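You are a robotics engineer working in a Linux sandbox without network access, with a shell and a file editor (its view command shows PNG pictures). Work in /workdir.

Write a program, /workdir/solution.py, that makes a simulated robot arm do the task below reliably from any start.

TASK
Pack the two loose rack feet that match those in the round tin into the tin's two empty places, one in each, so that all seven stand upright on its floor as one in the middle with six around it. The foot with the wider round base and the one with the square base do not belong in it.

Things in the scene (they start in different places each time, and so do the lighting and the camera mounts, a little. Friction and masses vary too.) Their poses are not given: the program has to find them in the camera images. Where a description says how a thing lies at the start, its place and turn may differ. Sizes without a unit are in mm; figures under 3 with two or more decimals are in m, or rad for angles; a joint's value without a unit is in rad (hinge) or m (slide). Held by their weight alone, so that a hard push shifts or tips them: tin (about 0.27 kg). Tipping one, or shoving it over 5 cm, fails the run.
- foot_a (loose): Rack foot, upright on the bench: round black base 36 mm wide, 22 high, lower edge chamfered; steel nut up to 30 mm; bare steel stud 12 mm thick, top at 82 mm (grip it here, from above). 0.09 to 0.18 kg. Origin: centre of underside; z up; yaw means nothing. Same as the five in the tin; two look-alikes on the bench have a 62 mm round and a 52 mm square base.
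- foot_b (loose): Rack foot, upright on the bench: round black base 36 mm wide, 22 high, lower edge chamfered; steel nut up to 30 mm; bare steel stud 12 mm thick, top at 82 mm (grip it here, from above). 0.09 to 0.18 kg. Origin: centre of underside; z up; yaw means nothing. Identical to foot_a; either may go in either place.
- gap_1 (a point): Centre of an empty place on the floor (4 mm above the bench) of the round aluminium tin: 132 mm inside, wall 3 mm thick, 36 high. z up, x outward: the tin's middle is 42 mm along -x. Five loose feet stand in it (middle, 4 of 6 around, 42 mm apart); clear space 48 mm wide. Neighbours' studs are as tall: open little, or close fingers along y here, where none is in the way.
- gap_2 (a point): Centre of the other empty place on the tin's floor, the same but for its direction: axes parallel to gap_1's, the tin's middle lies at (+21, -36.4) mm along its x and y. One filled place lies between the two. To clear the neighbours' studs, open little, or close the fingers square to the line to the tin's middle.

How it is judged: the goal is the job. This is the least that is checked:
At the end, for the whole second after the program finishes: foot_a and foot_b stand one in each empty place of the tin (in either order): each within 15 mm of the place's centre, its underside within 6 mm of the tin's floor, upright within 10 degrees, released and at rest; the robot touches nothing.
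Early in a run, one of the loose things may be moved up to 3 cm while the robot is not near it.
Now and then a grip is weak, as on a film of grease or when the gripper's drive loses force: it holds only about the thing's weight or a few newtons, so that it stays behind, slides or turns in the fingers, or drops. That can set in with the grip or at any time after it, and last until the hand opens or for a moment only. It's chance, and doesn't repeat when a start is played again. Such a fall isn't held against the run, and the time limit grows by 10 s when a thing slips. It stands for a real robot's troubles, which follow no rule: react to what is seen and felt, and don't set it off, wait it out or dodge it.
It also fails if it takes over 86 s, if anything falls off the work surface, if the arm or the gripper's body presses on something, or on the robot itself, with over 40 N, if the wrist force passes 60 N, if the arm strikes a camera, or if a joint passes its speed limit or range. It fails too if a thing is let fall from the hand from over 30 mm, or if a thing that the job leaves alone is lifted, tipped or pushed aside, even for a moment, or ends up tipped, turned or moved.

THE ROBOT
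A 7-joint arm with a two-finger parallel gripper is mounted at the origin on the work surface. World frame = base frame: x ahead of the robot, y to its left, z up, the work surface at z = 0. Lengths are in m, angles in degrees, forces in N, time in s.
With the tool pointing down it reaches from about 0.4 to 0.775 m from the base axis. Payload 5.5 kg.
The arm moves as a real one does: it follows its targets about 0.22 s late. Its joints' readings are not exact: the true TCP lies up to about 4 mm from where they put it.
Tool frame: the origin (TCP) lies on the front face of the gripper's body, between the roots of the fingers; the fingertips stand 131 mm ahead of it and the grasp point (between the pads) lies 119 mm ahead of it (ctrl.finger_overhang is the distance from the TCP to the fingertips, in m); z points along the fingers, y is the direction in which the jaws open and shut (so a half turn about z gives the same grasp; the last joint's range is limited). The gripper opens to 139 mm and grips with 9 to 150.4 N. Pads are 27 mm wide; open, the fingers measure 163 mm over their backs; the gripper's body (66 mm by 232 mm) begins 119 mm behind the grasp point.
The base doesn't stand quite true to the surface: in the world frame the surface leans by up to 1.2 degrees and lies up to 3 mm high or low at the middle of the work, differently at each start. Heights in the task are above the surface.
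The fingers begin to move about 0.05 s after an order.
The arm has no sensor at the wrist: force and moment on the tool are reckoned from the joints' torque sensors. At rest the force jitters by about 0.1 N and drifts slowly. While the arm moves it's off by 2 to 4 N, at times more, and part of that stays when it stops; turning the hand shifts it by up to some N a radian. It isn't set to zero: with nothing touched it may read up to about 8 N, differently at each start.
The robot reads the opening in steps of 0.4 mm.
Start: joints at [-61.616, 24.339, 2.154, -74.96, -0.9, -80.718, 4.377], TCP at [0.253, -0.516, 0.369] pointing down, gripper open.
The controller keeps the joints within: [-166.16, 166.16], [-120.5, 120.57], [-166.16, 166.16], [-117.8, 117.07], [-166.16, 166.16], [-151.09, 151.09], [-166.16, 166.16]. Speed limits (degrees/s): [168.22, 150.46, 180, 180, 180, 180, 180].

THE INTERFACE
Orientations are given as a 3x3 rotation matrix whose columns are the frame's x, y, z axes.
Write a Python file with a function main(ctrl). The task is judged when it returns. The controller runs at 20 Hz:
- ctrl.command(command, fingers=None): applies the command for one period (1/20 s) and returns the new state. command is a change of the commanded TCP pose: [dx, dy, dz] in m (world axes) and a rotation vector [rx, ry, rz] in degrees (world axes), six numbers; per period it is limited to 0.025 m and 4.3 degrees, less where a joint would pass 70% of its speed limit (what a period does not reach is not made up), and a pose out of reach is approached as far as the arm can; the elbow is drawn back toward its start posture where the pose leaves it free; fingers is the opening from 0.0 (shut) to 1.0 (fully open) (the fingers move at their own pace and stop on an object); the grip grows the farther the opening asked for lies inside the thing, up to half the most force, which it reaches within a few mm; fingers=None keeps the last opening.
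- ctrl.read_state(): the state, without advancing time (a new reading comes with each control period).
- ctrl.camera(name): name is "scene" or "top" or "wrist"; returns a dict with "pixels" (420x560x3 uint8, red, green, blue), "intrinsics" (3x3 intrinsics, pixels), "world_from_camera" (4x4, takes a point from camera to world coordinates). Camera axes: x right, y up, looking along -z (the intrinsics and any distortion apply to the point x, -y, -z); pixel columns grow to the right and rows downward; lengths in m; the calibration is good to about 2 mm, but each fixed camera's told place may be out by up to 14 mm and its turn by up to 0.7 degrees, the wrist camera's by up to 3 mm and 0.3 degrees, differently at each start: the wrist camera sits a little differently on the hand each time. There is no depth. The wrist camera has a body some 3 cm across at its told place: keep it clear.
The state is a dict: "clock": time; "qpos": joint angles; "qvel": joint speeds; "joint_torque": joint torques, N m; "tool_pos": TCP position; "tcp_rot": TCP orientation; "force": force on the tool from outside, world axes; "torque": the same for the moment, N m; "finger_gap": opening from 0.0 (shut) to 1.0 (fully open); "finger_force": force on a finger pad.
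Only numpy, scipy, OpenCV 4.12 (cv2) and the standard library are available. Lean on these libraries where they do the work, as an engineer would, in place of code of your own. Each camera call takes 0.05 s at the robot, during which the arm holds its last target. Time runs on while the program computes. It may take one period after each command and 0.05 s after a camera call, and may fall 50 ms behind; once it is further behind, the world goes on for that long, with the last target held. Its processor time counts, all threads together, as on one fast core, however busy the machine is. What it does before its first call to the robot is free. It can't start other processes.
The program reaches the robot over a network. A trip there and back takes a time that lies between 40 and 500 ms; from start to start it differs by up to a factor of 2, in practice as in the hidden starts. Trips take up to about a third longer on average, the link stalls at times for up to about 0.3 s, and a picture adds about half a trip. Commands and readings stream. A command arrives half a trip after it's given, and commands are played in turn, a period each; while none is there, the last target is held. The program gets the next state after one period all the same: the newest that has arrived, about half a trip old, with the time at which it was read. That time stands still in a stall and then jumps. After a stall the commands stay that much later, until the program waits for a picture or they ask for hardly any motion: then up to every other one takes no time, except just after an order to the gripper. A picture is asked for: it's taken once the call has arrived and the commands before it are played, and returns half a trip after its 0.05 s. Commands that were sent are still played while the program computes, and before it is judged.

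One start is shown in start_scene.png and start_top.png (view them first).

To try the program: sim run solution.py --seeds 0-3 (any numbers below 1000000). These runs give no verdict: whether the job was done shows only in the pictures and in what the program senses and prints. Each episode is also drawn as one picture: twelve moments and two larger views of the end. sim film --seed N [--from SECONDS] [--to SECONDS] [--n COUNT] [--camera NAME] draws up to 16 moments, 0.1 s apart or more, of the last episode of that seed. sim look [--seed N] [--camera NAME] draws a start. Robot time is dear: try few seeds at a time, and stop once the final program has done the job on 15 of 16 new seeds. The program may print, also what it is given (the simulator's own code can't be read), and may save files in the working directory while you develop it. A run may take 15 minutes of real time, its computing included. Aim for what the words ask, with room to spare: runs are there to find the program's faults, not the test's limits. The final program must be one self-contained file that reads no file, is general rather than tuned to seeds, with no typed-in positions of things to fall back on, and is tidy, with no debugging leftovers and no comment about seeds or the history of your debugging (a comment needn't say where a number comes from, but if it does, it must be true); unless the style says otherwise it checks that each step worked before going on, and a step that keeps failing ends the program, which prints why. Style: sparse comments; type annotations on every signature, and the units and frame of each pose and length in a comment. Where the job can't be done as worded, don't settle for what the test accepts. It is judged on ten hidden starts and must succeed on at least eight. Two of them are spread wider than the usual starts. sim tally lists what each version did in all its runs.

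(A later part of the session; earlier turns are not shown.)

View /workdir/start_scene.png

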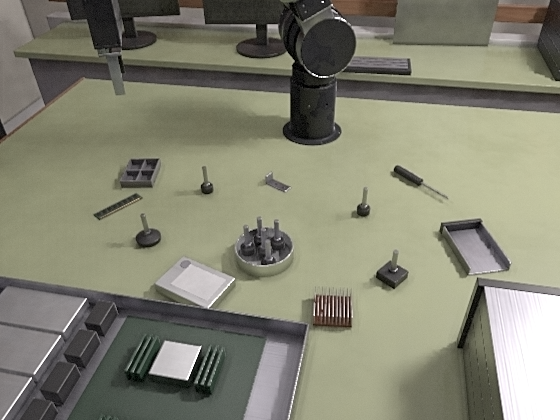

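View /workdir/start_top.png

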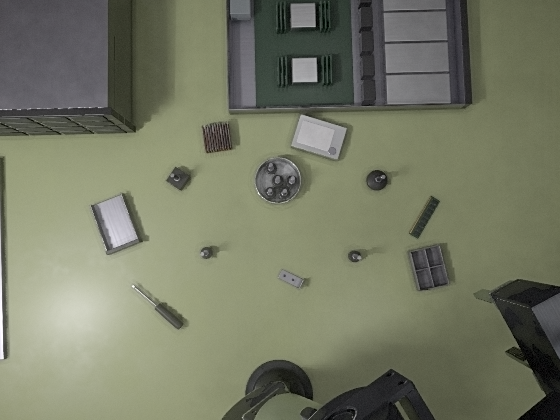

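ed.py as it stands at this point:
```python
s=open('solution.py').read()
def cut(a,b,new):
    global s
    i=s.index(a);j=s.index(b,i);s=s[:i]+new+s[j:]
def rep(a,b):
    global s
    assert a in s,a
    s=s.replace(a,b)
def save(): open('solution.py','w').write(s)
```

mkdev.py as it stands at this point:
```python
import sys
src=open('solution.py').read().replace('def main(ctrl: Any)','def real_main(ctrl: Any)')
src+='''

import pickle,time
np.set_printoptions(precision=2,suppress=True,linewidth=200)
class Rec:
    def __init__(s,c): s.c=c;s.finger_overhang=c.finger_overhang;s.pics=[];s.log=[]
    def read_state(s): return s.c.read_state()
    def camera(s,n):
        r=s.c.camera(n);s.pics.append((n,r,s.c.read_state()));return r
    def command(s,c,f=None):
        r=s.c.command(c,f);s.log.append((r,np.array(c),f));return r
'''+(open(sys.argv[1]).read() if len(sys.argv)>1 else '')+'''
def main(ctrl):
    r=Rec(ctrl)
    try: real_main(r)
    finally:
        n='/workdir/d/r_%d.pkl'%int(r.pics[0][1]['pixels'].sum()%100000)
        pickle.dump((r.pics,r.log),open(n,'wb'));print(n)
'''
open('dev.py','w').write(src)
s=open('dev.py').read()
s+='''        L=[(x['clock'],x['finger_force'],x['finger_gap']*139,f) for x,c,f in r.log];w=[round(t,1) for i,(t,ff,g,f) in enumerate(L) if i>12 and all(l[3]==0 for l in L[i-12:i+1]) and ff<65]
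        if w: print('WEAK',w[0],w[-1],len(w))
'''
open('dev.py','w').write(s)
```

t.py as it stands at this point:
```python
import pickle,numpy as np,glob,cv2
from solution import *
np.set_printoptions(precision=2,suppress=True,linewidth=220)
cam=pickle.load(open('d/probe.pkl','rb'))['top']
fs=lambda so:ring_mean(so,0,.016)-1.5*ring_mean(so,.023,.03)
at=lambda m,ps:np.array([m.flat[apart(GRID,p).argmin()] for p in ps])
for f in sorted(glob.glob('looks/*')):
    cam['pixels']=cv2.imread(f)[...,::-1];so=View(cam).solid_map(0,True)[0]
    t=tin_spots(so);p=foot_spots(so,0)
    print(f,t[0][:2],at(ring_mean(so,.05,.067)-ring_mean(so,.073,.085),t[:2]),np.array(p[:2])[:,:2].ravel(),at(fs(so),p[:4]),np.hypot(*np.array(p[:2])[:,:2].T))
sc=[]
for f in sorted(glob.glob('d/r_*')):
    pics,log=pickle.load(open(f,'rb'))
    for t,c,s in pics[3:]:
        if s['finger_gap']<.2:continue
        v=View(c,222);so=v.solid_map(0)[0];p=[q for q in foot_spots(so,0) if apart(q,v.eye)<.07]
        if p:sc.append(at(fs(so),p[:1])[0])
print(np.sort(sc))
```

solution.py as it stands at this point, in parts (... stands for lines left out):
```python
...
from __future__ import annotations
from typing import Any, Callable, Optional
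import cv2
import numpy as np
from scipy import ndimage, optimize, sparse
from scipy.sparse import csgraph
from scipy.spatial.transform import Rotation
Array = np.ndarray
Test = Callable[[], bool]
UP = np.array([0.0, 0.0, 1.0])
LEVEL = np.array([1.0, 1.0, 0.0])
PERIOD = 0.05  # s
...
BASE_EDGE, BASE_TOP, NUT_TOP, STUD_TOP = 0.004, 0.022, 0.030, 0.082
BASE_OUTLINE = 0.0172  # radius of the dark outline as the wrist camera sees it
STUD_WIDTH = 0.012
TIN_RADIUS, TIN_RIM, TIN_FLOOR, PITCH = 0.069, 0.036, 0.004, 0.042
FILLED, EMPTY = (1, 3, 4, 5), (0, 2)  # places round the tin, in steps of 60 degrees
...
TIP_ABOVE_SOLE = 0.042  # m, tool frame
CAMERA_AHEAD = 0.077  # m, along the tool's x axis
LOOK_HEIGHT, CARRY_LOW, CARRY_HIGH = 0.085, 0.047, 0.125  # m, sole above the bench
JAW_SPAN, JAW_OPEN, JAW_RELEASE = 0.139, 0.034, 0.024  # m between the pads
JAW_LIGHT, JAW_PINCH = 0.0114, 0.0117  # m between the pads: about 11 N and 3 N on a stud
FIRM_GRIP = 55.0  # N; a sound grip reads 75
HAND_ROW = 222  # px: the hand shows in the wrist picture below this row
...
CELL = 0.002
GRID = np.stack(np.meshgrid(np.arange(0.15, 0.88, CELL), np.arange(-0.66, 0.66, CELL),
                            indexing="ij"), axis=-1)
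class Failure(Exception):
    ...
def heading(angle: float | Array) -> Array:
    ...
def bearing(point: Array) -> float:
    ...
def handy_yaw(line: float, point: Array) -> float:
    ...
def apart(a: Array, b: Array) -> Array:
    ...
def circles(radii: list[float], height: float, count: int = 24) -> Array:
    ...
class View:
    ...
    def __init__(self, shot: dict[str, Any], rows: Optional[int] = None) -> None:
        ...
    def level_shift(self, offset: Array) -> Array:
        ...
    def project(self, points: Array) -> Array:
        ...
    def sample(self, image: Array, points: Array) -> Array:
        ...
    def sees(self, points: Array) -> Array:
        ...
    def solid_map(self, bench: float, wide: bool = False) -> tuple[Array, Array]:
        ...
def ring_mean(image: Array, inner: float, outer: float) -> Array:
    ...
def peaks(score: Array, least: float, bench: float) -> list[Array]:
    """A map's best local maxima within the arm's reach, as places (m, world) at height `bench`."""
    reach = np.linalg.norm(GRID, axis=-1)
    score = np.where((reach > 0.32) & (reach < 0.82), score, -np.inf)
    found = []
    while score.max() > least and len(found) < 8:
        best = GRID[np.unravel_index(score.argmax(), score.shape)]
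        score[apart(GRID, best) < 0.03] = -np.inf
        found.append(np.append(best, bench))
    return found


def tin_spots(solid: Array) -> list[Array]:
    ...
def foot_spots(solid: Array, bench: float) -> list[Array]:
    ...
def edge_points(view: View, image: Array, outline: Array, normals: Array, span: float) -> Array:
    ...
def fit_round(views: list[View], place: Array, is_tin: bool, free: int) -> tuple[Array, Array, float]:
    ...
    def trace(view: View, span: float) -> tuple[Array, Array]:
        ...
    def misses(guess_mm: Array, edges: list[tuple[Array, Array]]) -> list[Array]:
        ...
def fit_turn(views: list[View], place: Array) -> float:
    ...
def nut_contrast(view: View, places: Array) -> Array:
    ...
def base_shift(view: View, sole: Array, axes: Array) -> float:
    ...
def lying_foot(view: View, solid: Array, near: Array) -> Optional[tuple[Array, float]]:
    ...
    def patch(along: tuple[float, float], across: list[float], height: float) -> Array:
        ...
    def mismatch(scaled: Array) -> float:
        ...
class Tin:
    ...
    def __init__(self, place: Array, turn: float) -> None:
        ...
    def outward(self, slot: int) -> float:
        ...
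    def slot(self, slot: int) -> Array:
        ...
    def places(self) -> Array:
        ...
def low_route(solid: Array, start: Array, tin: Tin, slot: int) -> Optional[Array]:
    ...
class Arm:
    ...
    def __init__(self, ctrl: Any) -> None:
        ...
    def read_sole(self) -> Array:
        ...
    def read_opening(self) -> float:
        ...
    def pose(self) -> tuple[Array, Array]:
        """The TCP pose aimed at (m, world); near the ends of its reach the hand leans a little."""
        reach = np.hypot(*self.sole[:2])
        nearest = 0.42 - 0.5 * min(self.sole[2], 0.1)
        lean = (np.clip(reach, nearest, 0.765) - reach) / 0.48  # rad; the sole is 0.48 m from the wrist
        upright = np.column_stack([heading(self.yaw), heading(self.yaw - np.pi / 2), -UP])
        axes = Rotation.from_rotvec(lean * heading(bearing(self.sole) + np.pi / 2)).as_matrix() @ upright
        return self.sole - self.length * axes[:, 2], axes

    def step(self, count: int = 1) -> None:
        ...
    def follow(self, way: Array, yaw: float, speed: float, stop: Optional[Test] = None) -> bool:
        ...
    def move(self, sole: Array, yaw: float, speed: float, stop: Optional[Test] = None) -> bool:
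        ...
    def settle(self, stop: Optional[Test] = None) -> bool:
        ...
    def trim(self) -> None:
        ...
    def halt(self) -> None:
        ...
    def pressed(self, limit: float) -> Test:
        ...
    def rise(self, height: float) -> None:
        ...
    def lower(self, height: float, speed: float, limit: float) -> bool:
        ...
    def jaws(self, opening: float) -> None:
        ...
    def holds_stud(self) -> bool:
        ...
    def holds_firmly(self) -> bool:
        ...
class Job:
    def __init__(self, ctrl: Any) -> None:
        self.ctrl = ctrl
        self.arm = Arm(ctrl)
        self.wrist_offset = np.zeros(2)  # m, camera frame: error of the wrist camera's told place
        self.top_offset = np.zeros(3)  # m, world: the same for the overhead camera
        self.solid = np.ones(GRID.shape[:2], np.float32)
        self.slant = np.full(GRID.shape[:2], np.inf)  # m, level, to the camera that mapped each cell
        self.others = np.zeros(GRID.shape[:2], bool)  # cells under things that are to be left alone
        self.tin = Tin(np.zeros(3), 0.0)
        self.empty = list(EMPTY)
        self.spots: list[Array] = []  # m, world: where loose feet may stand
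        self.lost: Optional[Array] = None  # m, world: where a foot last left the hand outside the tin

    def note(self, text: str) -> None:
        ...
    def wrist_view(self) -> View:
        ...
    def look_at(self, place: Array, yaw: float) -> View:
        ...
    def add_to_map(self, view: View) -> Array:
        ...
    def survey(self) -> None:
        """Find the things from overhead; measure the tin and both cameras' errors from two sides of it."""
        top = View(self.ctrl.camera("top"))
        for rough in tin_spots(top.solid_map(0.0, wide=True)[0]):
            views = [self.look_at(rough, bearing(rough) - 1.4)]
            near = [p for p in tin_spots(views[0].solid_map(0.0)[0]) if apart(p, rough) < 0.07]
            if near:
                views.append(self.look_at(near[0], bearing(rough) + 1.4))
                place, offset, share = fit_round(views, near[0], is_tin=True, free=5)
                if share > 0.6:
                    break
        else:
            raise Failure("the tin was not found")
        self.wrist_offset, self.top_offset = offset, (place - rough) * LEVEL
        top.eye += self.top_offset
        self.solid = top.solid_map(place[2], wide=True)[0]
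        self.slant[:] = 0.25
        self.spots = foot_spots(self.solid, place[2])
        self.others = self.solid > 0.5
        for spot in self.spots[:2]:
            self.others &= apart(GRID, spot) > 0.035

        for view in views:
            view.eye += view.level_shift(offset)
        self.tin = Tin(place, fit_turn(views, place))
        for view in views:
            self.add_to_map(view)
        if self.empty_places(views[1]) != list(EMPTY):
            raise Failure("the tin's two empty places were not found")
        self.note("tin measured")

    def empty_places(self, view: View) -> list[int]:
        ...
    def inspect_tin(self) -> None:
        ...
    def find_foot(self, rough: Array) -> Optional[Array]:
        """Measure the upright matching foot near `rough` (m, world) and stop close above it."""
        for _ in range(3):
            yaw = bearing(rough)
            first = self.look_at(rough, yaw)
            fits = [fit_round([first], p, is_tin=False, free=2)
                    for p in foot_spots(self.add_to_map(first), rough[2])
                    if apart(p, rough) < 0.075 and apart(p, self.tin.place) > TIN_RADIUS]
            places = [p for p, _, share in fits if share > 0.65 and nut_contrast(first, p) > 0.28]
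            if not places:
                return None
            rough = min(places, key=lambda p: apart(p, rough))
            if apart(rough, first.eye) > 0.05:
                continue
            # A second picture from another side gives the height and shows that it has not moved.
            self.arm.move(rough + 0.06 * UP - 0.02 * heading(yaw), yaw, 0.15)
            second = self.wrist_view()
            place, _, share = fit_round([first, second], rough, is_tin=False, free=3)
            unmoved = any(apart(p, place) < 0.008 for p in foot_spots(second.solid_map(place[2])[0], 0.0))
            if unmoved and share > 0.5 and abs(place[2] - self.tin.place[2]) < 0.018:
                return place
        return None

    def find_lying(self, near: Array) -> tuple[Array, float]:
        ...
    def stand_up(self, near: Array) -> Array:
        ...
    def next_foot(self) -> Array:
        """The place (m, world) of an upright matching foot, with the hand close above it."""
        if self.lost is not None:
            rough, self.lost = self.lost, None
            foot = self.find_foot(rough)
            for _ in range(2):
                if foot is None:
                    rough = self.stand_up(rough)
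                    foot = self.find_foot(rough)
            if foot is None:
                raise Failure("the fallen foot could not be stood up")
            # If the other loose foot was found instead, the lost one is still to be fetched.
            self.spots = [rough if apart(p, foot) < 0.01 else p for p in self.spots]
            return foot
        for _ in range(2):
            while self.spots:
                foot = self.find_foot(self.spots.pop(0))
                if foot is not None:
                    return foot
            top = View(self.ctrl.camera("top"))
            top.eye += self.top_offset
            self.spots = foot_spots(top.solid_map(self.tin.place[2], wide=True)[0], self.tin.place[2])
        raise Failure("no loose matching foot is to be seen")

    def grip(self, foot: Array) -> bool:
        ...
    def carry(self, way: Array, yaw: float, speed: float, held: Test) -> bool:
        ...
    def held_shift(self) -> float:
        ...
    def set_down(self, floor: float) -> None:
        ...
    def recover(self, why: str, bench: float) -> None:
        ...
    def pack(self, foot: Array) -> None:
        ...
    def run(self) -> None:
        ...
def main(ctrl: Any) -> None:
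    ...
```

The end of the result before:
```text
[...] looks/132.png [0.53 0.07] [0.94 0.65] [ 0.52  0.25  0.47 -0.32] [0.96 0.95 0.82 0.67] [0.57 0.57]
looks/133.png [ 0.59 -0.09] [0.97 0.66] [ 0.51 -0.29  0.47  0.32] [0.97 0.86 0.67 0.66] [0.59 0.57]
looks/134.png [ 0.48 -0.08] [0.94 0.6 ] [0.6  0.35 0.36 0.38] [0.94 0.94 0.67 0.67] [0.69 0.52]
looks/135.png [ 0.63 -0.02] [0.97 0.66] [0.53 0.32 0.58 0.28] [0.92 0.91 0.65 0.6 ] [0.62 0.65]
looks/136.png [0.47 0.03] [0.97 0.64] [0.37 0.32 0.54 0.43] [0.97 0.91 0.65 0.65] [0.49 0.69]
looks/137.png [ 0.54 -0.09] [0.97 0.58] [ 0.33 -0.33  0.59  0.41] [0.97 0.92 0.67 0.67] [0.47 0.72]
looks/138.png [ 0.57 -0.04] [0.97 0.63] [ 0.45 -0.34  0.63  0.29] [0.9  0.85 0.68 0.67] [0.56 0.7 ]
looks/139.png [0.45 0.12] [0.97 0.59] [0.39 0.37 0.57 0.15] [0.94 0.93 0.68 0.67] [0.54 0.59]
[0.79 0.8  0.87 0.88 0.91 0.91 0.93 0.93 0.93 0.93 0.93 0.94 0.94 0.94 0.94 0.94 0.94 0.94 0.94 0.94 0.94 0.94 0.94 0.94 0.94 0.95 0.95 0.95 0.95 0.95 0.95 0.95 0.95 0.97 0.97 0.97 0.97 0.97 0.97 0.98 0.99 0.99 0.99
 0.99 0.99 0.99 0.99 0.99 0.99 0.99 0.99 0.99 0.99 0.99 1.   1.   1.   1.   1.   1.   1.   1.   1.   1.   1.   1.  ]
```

```bash
cd /workdir; cat > t.py <<'E'
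import pickle,numpy as np,glob,cv2
from solution import *
cam=pickle.load(open('d/probe.pkl','rb'))['top'];ims=[]
for n in (115,118,119,122,125,129,130,132,100):
    im=cv2.imread(f'looks/{n}.png');cam['pixels']=im[...,::-1].copy();v=View(cam);so=v.solid_map(0,True)[0]
    for k,p in enumerate(foot_spots(so,0)[:4]):
        u=v.project(p+.018*UP).astype(int);cv2.circle(im,tuple(u),12,(0,0,255),1);cv2.putText(im,str(k),tuple(u+12),0,.5,(0,0,255))
    ims.append(im)
cv2.imwrite('m.png',np.vstack([np.hstack(ims[k:k+3]) for k in (0,3,6)]))
E
python3 t.py
```

View /workdir/m.png

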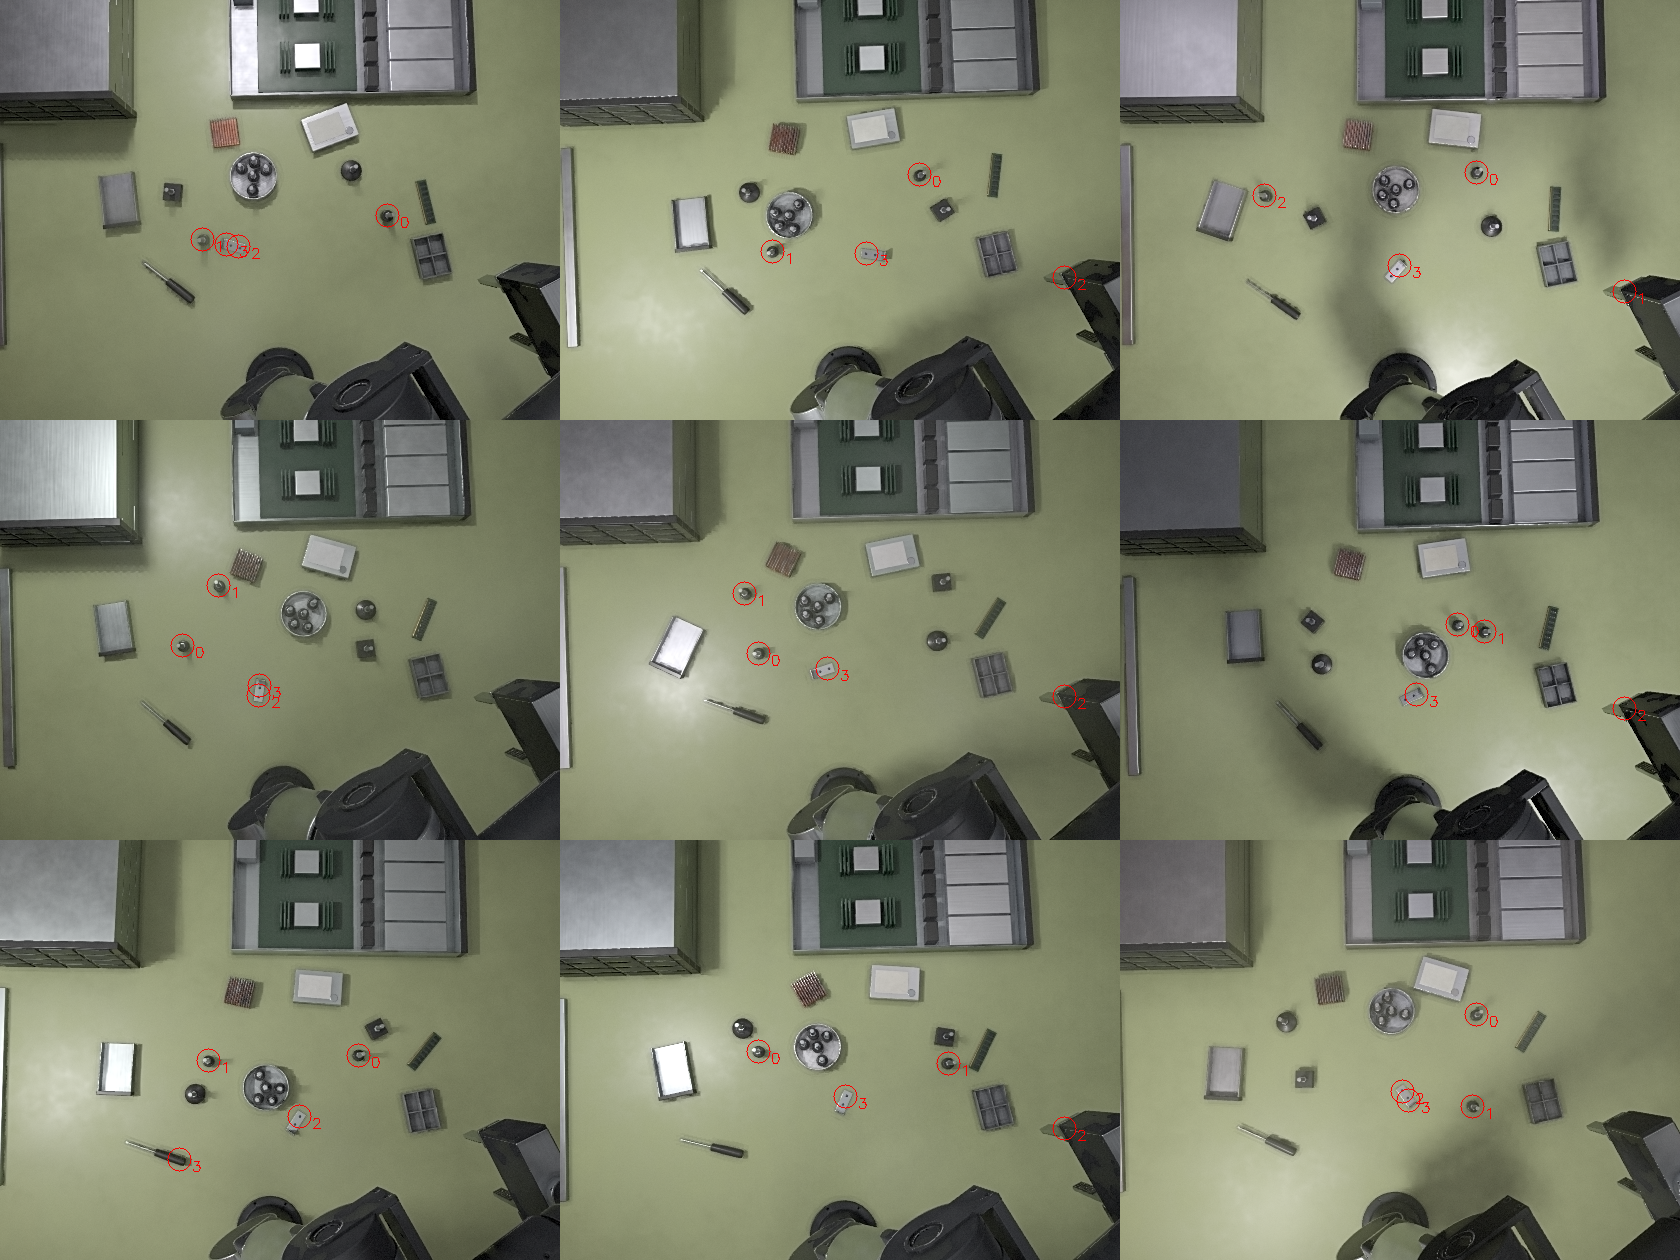

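```bash
cd /workdir; python3 - <<'E'
from ed import *
rep("(reach > 0.32) & (reach < 0.82), score","(reach > 0.32) & (reach < 0.82) & (np.abs(GRID[..., 1]) < 0.61), score")
save()
E
cat > tr.py <<'E'
_hs=Job.held_shift
def hs(s):
    r=_hs(s);print('   shift %.1f'%(r*1e3),end='');return r
Job.held_shift=hs
_ep=Job.empty_places
def ep(s,v):
    print('   ',nut_contrast(v,s.tin.places()));return _ep(s,v)
Job.empty_places=ep
_fr=fit_round
def fit_round(*a,**k):
    r=_fr(*a,**k);print('   fit',r[0]*1e3,round(r[2],2),'' if k['is_tin'] else round(float(nut_contrast(a[0][0],r[0])),2));return r
_lo=Arm.lower
def lo(s,h,sp,l):
    r=_lo(s,h,sp,l)
    if r or sp<.01:print('   lower',r,'%.1f above end'%((s.read_sole()[2]-h)*1e3))
    return r
Arm.lower=lo
E
python3 mkdev.py tr.py; sim run dev.py --seeds 100,114,115,130 | grep -v drawn
cat tr.py > ex.py; cat >> ex.py <<'E'
def real_main(ctrl):
    j=Job(ctrl);a=j.arm;j.survey()
    f=j.next_foot()
    room=cv2.distanceTransform((~j.others).astype(np.uint8),cv2.DIST_L2,5)*CELL
    def rm(p): return min(room.flat[apart(GRID,p).argmin()],apart(p,j.spots[0])-.02,.75-np.hypot(*p[:2]))
    ang=max(np.arange(0,6.28,.3),key=lambda t:min(rm(f+d*heading(t)) for d in (-.03,.05,.08,.12,.15)));d=heading(ang)
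    a.opening=0;a.move(f-0.04*d+0.06*UP,a.yaw,.2);a.move(f-0.04*d+0.025*UP,a.yaw,.2);a.move(f+0.05*d+0.025*UP,a.yaw,0.1)
    j.lost=f;f=j.next_foot()
    global low_route
    low_route=lambda *a:None
    j.pack(f)
E
python3 mkdev.py ex.py; sim run dev.py --seeds 21,26 | grep -v drawn
```

```text
seed 100: ran (51.69 s, 0.83 s of it while the program computed)
  peaks (forces smoothed over 0.04 s; joint_speed as a share of its limit): {'wrist_N': 21.29, 'joint_speed': 0.48}
  printed:
       fit [640.09  -0.27  -3.  ] 1.0 
        [0.11 0.58 0.14 0.58 0.6  0.55 0.61]
      6.5 s  tin measured
       fit [ 606.51 -249.51   -3.  ] 0.98 0.46
       fit [ 606.61 -249.4     0.26] 0.85 0.48
       shift -0.0   shift -0.4   lower True 8.3 above end
       fit [640.08  -0.07  -3.  ] 1.0 
        [0.55 0.49 0.16 0.53 0.56 0.48 0.67]
     25.5 s  foot packed
       fit [ 350.83 -238.74   -3.  ] 1.0 0.56
       fit [ 350.96 -238.48    0.53] 0.78 0.56
       shift -0.5   shift 0.2   lower True 5.5 above end
       fit [640.    -0.25  -3.  ] 1.0 
        [0.52 0.59 0.52 0.55 0.51 0.52 0.73]
     50.0 s  foot packed
     50.0 s  all seven feet stand in the tin
    /workdir/d/r_85579.pkl
seed 114: ran (54.53 s, 0.94 s of it while the program computed)
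  peaks (forces smoothed over 0.04 s; joint_speed as a share of its limit): {'wrist_N': 21.78, 'joint_speed': 0.5}
  printed:
       fit [660.11 -30.43  -2.06] 0.99 
        [0.05 0.86 0.15 0.88 0.95 0.84 0.85]
      6.1 s  tin measured
       fit [660.18 275.91  -2.06] 1.0 0.81
       fit [660.03 276.01  -4.3 ] 0.87 0.81
       shift -0.5   shift -0.2   lower True 6.8 above end
       fit [659.96 -30.02  -2.06] 1.0 
        [0.91 0.9  0.15 0.91 0.94 0.8  0.97]
     25.2 s  foot packed
       fit [553.63 297.02  -2.06] 0.99 0.89
       fit [553.56 297.05  -4.55] 0.94 0.89
     32.1 s  the grip failed as the foot was lifted
       lower True 5.3 above end
       fit [553.8  297.29  -4.55] 0.99 0.92
       fit [553.63 297.32  -4.84] 0.92 0.91
       shift -0.1   shift -0.0   lower True 7.5 above end
       fit [660.07 -30.14  -2.06] 1.0 
        [0.86 0.84 0.84 0.83 0.86 0.85 0.94]
     52.9 s  foot packed
     52.9 s  all seven feet stand in the tin
    /workdir/d/r_96102.pkl
    WEAK 32.3 32.5 4
seed 115: ran (45.63 s, 0.79 s of it while the program computed)
  peaks (forces smoothed over 0.04 s; joint_speed as a share of its limit): {'wrist_N': 23.97, 'joint_speed': 0.49}
  printed:
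       fit [602.96  69.8   -6.23] 1.0 
        [0.12 0.83 0.19 0.82 0.75 0.71 0.82]
      6.6 s  tin measured
       fit [ 481.92 -322.38   -6.23] 1.0 0.69
       fit [ 481.79 -322.25   -2.93] 0.92 0.7
       shift -0.9   shift -0.1   lower True 6.1 above end
       fit [603.    70.13  -6.23] 1.0 
        [0.12 0.83 0.71 0.78 0.77 0.66 0.74]
     26.5 s  foot packed
       fit [410.65 204.42  -6.23] 0.98 0.81
       fit [402.44 151.14  -6.23] 0.59 0.12
       fit [410.42 204.66  -3.69] 0.78 0.8
       shift 0.2   shift 0.4   lower True 7.3 above end
       fit [602.79  70.    -6.23] 1.0 
        [0.78 0.72 0.72 0.66 0.74 0.62 0.77]
     44.0 s  foot packed
     44.0 s  all seven feet stand in the tin
    /workdir/d/r_71817.pkl
seed 130: ran (47.23 s, 0.85 s of it while the program computed)
  peaks (forces smoothed over 0.04 s; joint_speed as a share of its limit): {'wrist_N': 23.68, 'joint_speed': 0.53}
  printed:
       fit [424.27  20.27   0.91] 1.0 
        [0.09 0.88 0.07 0.95 0.83 0.8  0.91]
      6.5 s  tin measured
       fit [ 542.06 -265.81    0.91] 1.0 0.82
       fit [ 541.91 -265.61    0.01] 0.96 0.83
       shift 0.7   shift 0.4   lower True 4.5 above end
       fit [424.07  20.31   0.91] 1.0 
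        [0.71 0.82 0.07 0.83 0.63 0.64 0.87]
     27.2 s  foot packed
       fit [500.21 196.76   0.91] 0.98 0.88
       fit [500.13 196.82   2.43] 0.85 0.88
       shift -0.3   shift -0.1   lower True 4.4 above end
       fit [424.13  20.47   0.91] 1.0 
        [0.77 0.96 0.81 0.9  0.81 0.76 0.8 ]
     45.5 s  foot packed
     45.5 s  all seven feet stand in the tin
    /workdir/d/r_38227.pkl
4 run
seed 21: ran (53.98 s, 1.6 s of it while the program computed)
  peaks (forces smoothed over 0.04 s; joint_speed as a share of its limit): {'wrist_N': 19.46, 'joint_speed': 0.49}
  printed:
       fit [ 636.4  -100.58    0.65] 0.99 
        [0.08 0.78 0.08 0.86 0.74 0.86 0.92]
      6.2 s  tin measured
       fit [ 525.13 -207.27    0.65] 0.99 0.73
       fit [ 525.02 -206.97    3.65] 0.97 0.74
       fit [ 502.05 -245.69    3.65] 0.67 0.15
     19.4 s  standing up the fallen foot
       lower True 1.6 above end
       fit [ 501.47 -249.58    3.65] 1.0 0.73
       fit [ 501.4  -249.42    3.97] 0.98 0.73
       shift -0.6 41.2 s  no low way is clear: carrying the foot over the top
       lower True 5.5 above end
       fit [ 636.49 -100.17    0.65] 1.0 
        [0.78 0.83 0.09 0.91 0.69 0.85 0.92]
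     52.4 s  foot packed
    /workdir/d/r_98736.pkl
    WEAK 11.9 16.2 88
seed 26: ran (55.16 s, 1.62 s of it while the program computed)
  peaks (forces smoothed over 0.04 s; joint_speed as a share of its limit): {'wrist_N': 23.4, 'joint_speed': 0.52}
  printed:
       fit [474.82  63.35  -3.07] 0.98 
        [0.1  0.85 0.11 0.76 0.73 0.83 0.88]
      6.2 s  tin measured
       fit [ 455.75 -172.79   -3.07] 0.99 0.68
       fit [ 455.86 -172.66   -0.15] 0.8 0.66
       fit [ 422.35 -196.83   -0.15] 0.64 0.27
     19.7 s  standing up the fallen foot
       lower False 0.3 above end
       fit [ 417.31 -200.67   -0.15] 1.0 0.71
       fit [ 417.33 -200.45    1.27] 0.85 0.73
       shift 0.8 40.0 s  no low way is clear: carrying the foot over the top
       lower True 6.7 above end
       fit [474.8   63.53  -3.07] 1.0 
        [0.67 0.82 0.1  0.73 0.72 0.75 0.87]
     53.5 s  foot packed
    /workdir/d/r_86357.pkl
    WEAK 12.0 16.6 93
2 run
```

```bash
cd /workdir; python3 - <<'E'
from ed import *
rep("if share > 0.65 and nut_contrast(first, p) > 0.28]","if share > 0.7 and nut_contrast(first, p) > 0.55 * self.usual_contrast]")
rep("            places = [p for p, _, share in fits if","            places = [p for p, _, share in fits\n                      if")
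rep("        self.empty = list(EMPTY)\n","        self.usual_contrast = 0.0  # `nut_contrast` of the feet in the tin\n        self.empty = list(EMPTY)\n")
rep("        self.note(\"tin measured\")","        self.usual_contrast = float(np.median(nut_contrast(views[1], self.tin.places())))\n        self.note(\"tin measured\")")
rep("apart(p, foot) < 0.01 else","apart(p, foot) < 0.02 else")
rep("the sole is 0.48 m from the wrist","the wrist is some 0.48 m off")
save()
E
python3 -m pyflakes solution.py; awk 'length>115' solution.py; sim run solution.py --seeds 200-215
```

```text
seed 200: ran (44.51 s, 0.35 s of it while the program computed)
  peaks (forces smoothed over 0.04 s; joint_speed as a share of its limit): {'wrist_N': 23.04, 'joint_speed': 0.56}
  printed:
      6.2 s  tin measured
     24.4 s  foot packed
     43.0 s  foot packed
     43.0 s  all seven feet stand in the tin
seed 201: ran (49.9 s, 0.33 s of it while the program computed)
  peaks (forces smoothed over 0.04 s; joint_speed as a share of its limit): {'wrist_N': 19.65, 'joint_speed': 0.49}
  printed:
      6.3 s  tin measured
     25.9 s  foot packed
     48.3 s  foot packed
     48.3 s  all seven feet stand in the tin
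seed 202: ran (46.27 s, 0.3 s of it while the program computed)
  peaks (forces smoothed over 0.04 s; joint_speed as a share of its limit): {'wrist_N': 23.1, 'joint_speed': 0.51}
  printed:
      5.8 s  tin measured
     24.9 s  foot packed
     44.8 s  foot packed
     44.8 s  all seven feet stand in the tin
seed 203: ran (47.97 s, 0.37 s of it while the program computed)
  peaks (forces smoothed over 0.04 s; joint_speed as a share of its limit): {'wrist_N': 21.95, 'joint_speed': 0.54}
  printed:
      6.2 s  tin measured
     28.2 s  foot packed
     46.4 s  foot packed
     46.4 s  all seven feet stand in the tin
seed 204: ran (55.57 s, 0.29 s of it while the program computed)
  peaks (forces smoothed over 0.04 s; joint_speed as a share of its limit): {'wrist_N': 23.05, 'joint_speed': 0.48}
  printed:
      6.2 s  tin measured
     25.0 s  foot packed
     31.6 s  the grip failed as the foot was lifted
     54.1 s  foot packed
     54.1 s  all seven feet stand in the tin
seed 205: ran (49.68 s, 0.21 s of it while the program computed)
  peaks (forces smoothed over 0.04 s; joint_speed as a share of its limit): {'wrist_N': 21.33, 'joint_speed': 0.49}
  printed:
      6.6 s  tin measured
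     27.6 s  foot packed
     35.0 s  no low way is clear: carrying the foot over the top
     48.1 s  foot packed
     48.1 s  all seven feet stand in the tin
seed 206: ran (54.92 s, 0.33 s of it while the program computed)
  peaks (forces smoothed over 0.04 s; joint_speed as a share of its limit): {'wrist_N': 20.93, 'joint_speed': 0.52}
  printed:
      6.3 s  tin measured
     25.3 s  foot packed
     32.0 s  the grip failed as the foot was lifted
     53.3 s  foot packed
     53.3 s  all seven feet stand in the tin
seed 207: ran (56.19 s, 0.42 s of it while the program computed)
  peaks (forces smoothed over 0.04 s; joint_speed as a share of its limit): {'wrist_N': 23.27, 'joint_speed': 0.56}
  printed:
      6.0 s  tin measured
     23.9 s  foot packed
     34.8 s  the grip failed on the way
     54.7 s  foot packed
     54.7 s  all seven feet stand in the tin
seed 208: ran (65.03 s, 0.28 s of it while the program computed)
  peaks (forces smoothed over 0.04 s; joint_speed as a share of its limit): {'wrist_N': 25.16, 'joint_speed': 0.51}
  printed:
      6.3 s  tin measured
     13.4 s  the grip failed as the foot was lifted
     21.9 s  the grip failed as the foot was lifted
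     44.8 s  foot packed
     63.5 s  foot packed
     63.5 s  all seven feet stand in the tin
seed 209: ran (48.87 s, 0.23 s of it while the program computed)
  peaks (forces smoothed over 0.04 s; joint_speed as a share of its limit): {'wrist_N': 24.71, 'joint_speed': 0.5}
  printed:
      6.5 s  tin measured
     28.2 s  foot packed
     47.3 s  foot packed
     47.3 s  all seven feet stand in the tin
seed 210: ran (53.3 s, 0.3 s of it while the program computed)
  peaks (forces smoothed over 0.04 s; joint_speed as a share of its limit): {'wrist_N': 23.11, 'joint_speed': 0.61}
  printed:
      6.9 s  tin measured
     25.3 s  foot packed
     51.7 s  foot packed
     51.7 s  all seven feet stand in the tin
seed 211: ran (44.32 s, 0.23 s of it while the program computed)
  peaks (forces smoothed over 0.04 s; joint_speed as a share of its limit): {'wrist_N': 22.21, 'joint_speed': 0.55}
  printed:
      6.4 s  tin measured
     24.0 s  foot packed
     42.7 s  foot packed
     42.7 s  all seven feet stand in the tin
seed 212: ran (43.85 s, 0.24 s of it while the program computed)
  peaks (forces smoothed over 0.04 s; joint_speed as a share of its limit): {'wrist_N': 24.99, 'joint_speed': 0.5}
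  printed:
      6.0 s  tin measured
     24.6 s  foot packed
     42.3 s  foot packed
     42.3 s  all seven feet stand in the tin
seed 213: ran (48.94 s, 0.26 s of it while the program computed)
  peaks (forces smoothed over 0.04 s; joint_speed as a share of its limit): {'wrist_N': 22.02, 'joint_speed': 0.5}
  printed:
      6.5 s  tin measured
     27.0 s  foot packed
     47.4 s  foot packed
     47.4 s  all seven feet stand in the tin
seed 214: ran (61.19 s, 0.25 s of it while the program computed)
  peaks (forces smoothed over 0.04 s; joint_speed as a share of its limit): {'wrist_N': 25.85, 'joint_speed': 0.54}
  printed:
      5.9 s  tin measured
     25.9 s  foot packed
     32.4 s  the grip failed as the foot was lifted
     59.6 s  foot packed
     59.6 s  all seven feet stand in the tin
seed 215: ran (41.91 s, 0.23 s of it while the program computed)
  peaks (forces smoothed over 0.04 s; joint_speed as a share of its limit): {'wrist_N': 23.96, 'joint_speed': 0.6}
  printed:
      6.0 s  tin measured
     23.7 s  foot packed
     40.4 s  foot packed
     40.4 s  all seven feet stand in the tin
seed 200 drawn, picture: /workdir/pics/film_45_200.png
seed 201 drawn, picture: /workdir/pics/film_45_201.png
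seed 202 drawn, picture: /workdir/pics/film_45_202.png
seed 203 drawn, picture: /workdir/pics/film_45_203.png
seed 204 drawn, picture: /workdir/pics/film_45_204.png
seed 205 drawn, picture: /workdir/pics/film_45_205.png
seed 206 drawn, picture: /workdir/pics/film_45_206.png
seed 207 drawn, picture: /workdir/pics/film_45_207.png
seed 208 drawn, picture: /workdir/pics/film_45_208.png
seed 209 drawn, picture: /workdir/pics/film_45_209.png
seed 210 drawn, picture: /workdir/pics/film_45_210.png
seed 211 drawn, picture: /workdir/pics/film_45_211.png
seed 212 drawn, picture: /workdir/pics/film_45_212.png
seed 213 drawn, picture: /workdir/pics/film_45_213.png
seed 214 drawn, picture: /workdir/pics/film_45_214.png
seed 215 drawn, picture: /workdir/pics/film_45_215.png
16 run
```

```bash
cd /workdir; sim tally; python3 -c "
import cv2,numpy as np
im=[]
for s in range(200,216):
    i=cv2.resize(cv2.imread(f'pics/film_45_{s}.png')[730:930,200:400],None,fx=2,fy=2,interpolation=cv2.INTER_CUBIC);cv2.putText(i,str(s),(5,20),0,.7,(0,0,255),2);im.append(i)
cv2.imwrite('m.png',np.vstack([np.hstack(im[k:k+4]) for k in range(0,16,4)]))"
```

View /workdir/m.png

View /workdir/pics/film_45_207.png

```text
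version 1, probe.py: 1 runs, on seeds 1; peak wrist force 0 N, highest fall 0 mm, largest shift of a thing to be left alone 0 mm
version 2, probe.py: 3 runs, on seeds 2-4; peak wrist force 3 N, highest fall 0 mm, largest shift of a thing to be left alone 0 mm
version 3, dev.py: 2 runs, on seeds 2-3; peak wrist force 60 N, highest fall 0 mm, largest shift of a thing to be left alone 0 mm
version 4, dev.py: 1 runs, on seeds 4; peak wrist force 3 N, highest fall 0 mm, largest shift of a thing to be left alone 0 mm
version 5, dev.py: 1 runs, on seeds 5; peak wrist force 43 N, highest fall 0 mm, largest shift of a thing to be left alone 0 mm
version 6, dev.py: 4 runs, on seeds 2,5,8,16; peak wrist force 24 N, highest fall 0 mm, largest shift of a thing to be left alone 0 mm
version 7, dev.py: 8 runs, on seeds 20-27; peak wrist force 26 N, highest fall 0 mm, largest shift of a thing to be left alone 0 mm
version 8, dev.py: 2 runs, on seeds 20,27; peak wrist force 23 N, highest fall 31 mm, largest shift of a thing to be left alone 0 mm
version 9, dev.py: 1 runs, on seeds 20; peak wrist force 48 N, highest fall 0 mm, largest shift of a thing to be left alone 0 mm
version 10, dev.py: 4 runs, on seeds 100,114-115,130; peak wrist force 24 N, highest fall 0 mm, largest shift of a thing to be left alone 0 mm
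version 11, dev.py: 2 runs, on seeds 21,26; peak wrist force 23 N, highest fall 0 mm, largest shift of a thing to be left alone 0 mm
version 12, solution.py as it stands: 16 runs, on seeds 200-215; peak wrist force 26 N, highest fall 0 mm, largest shift of a thing to be left alone 0 mm
```

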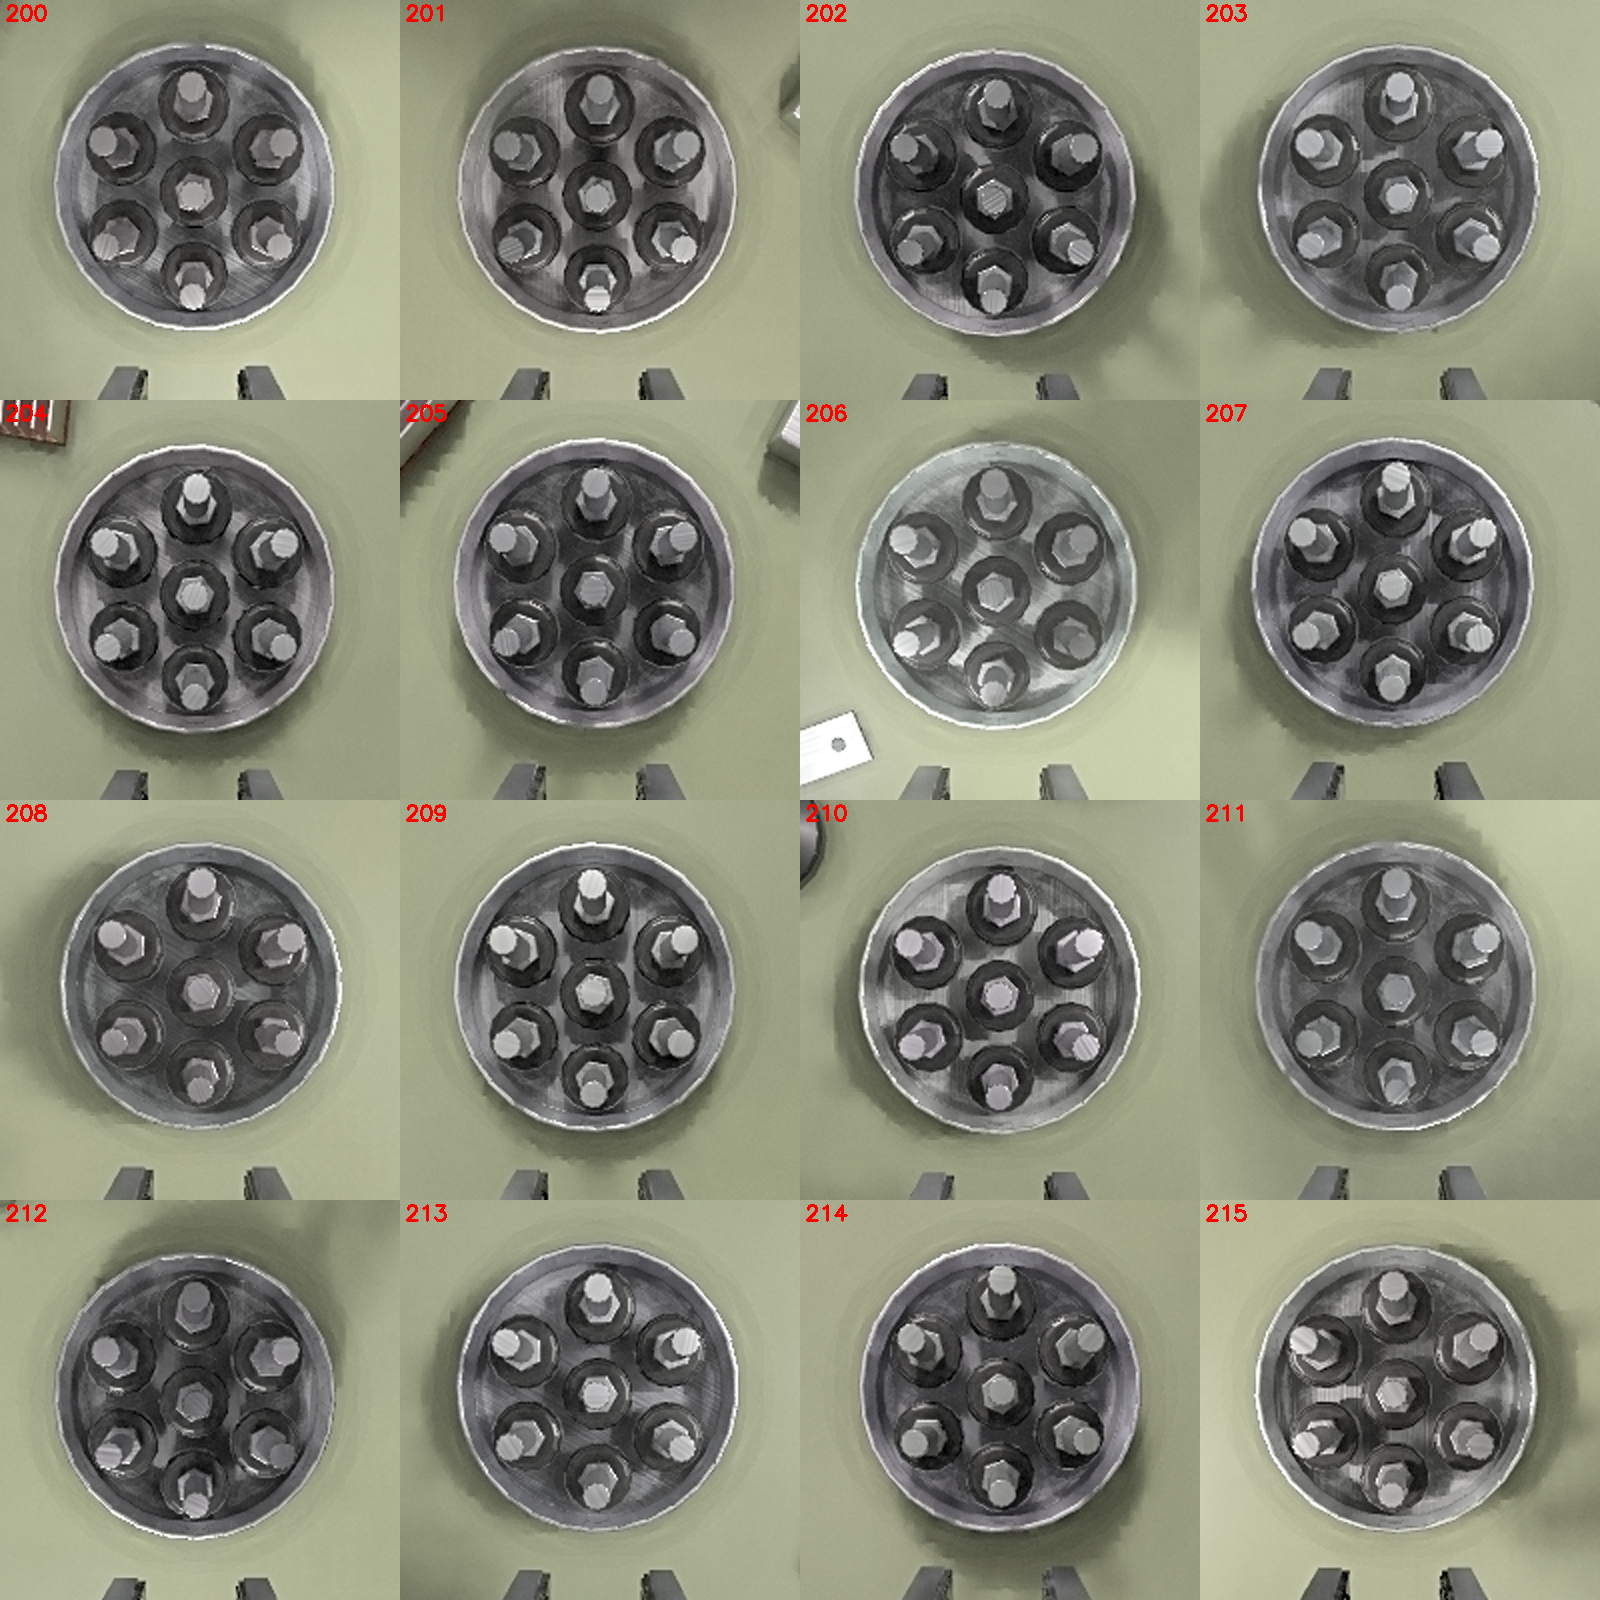

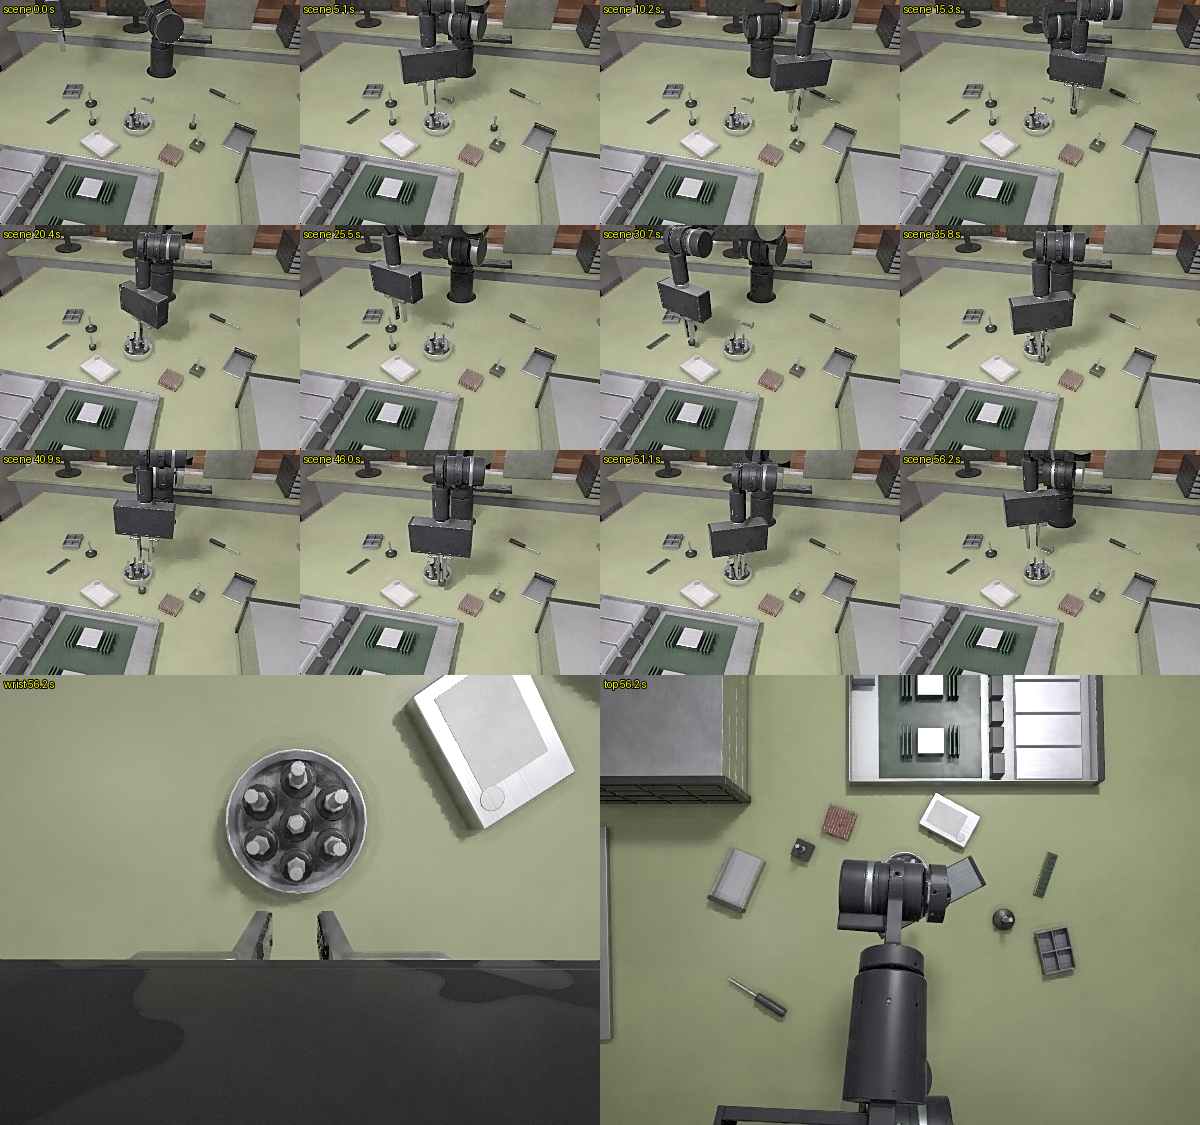

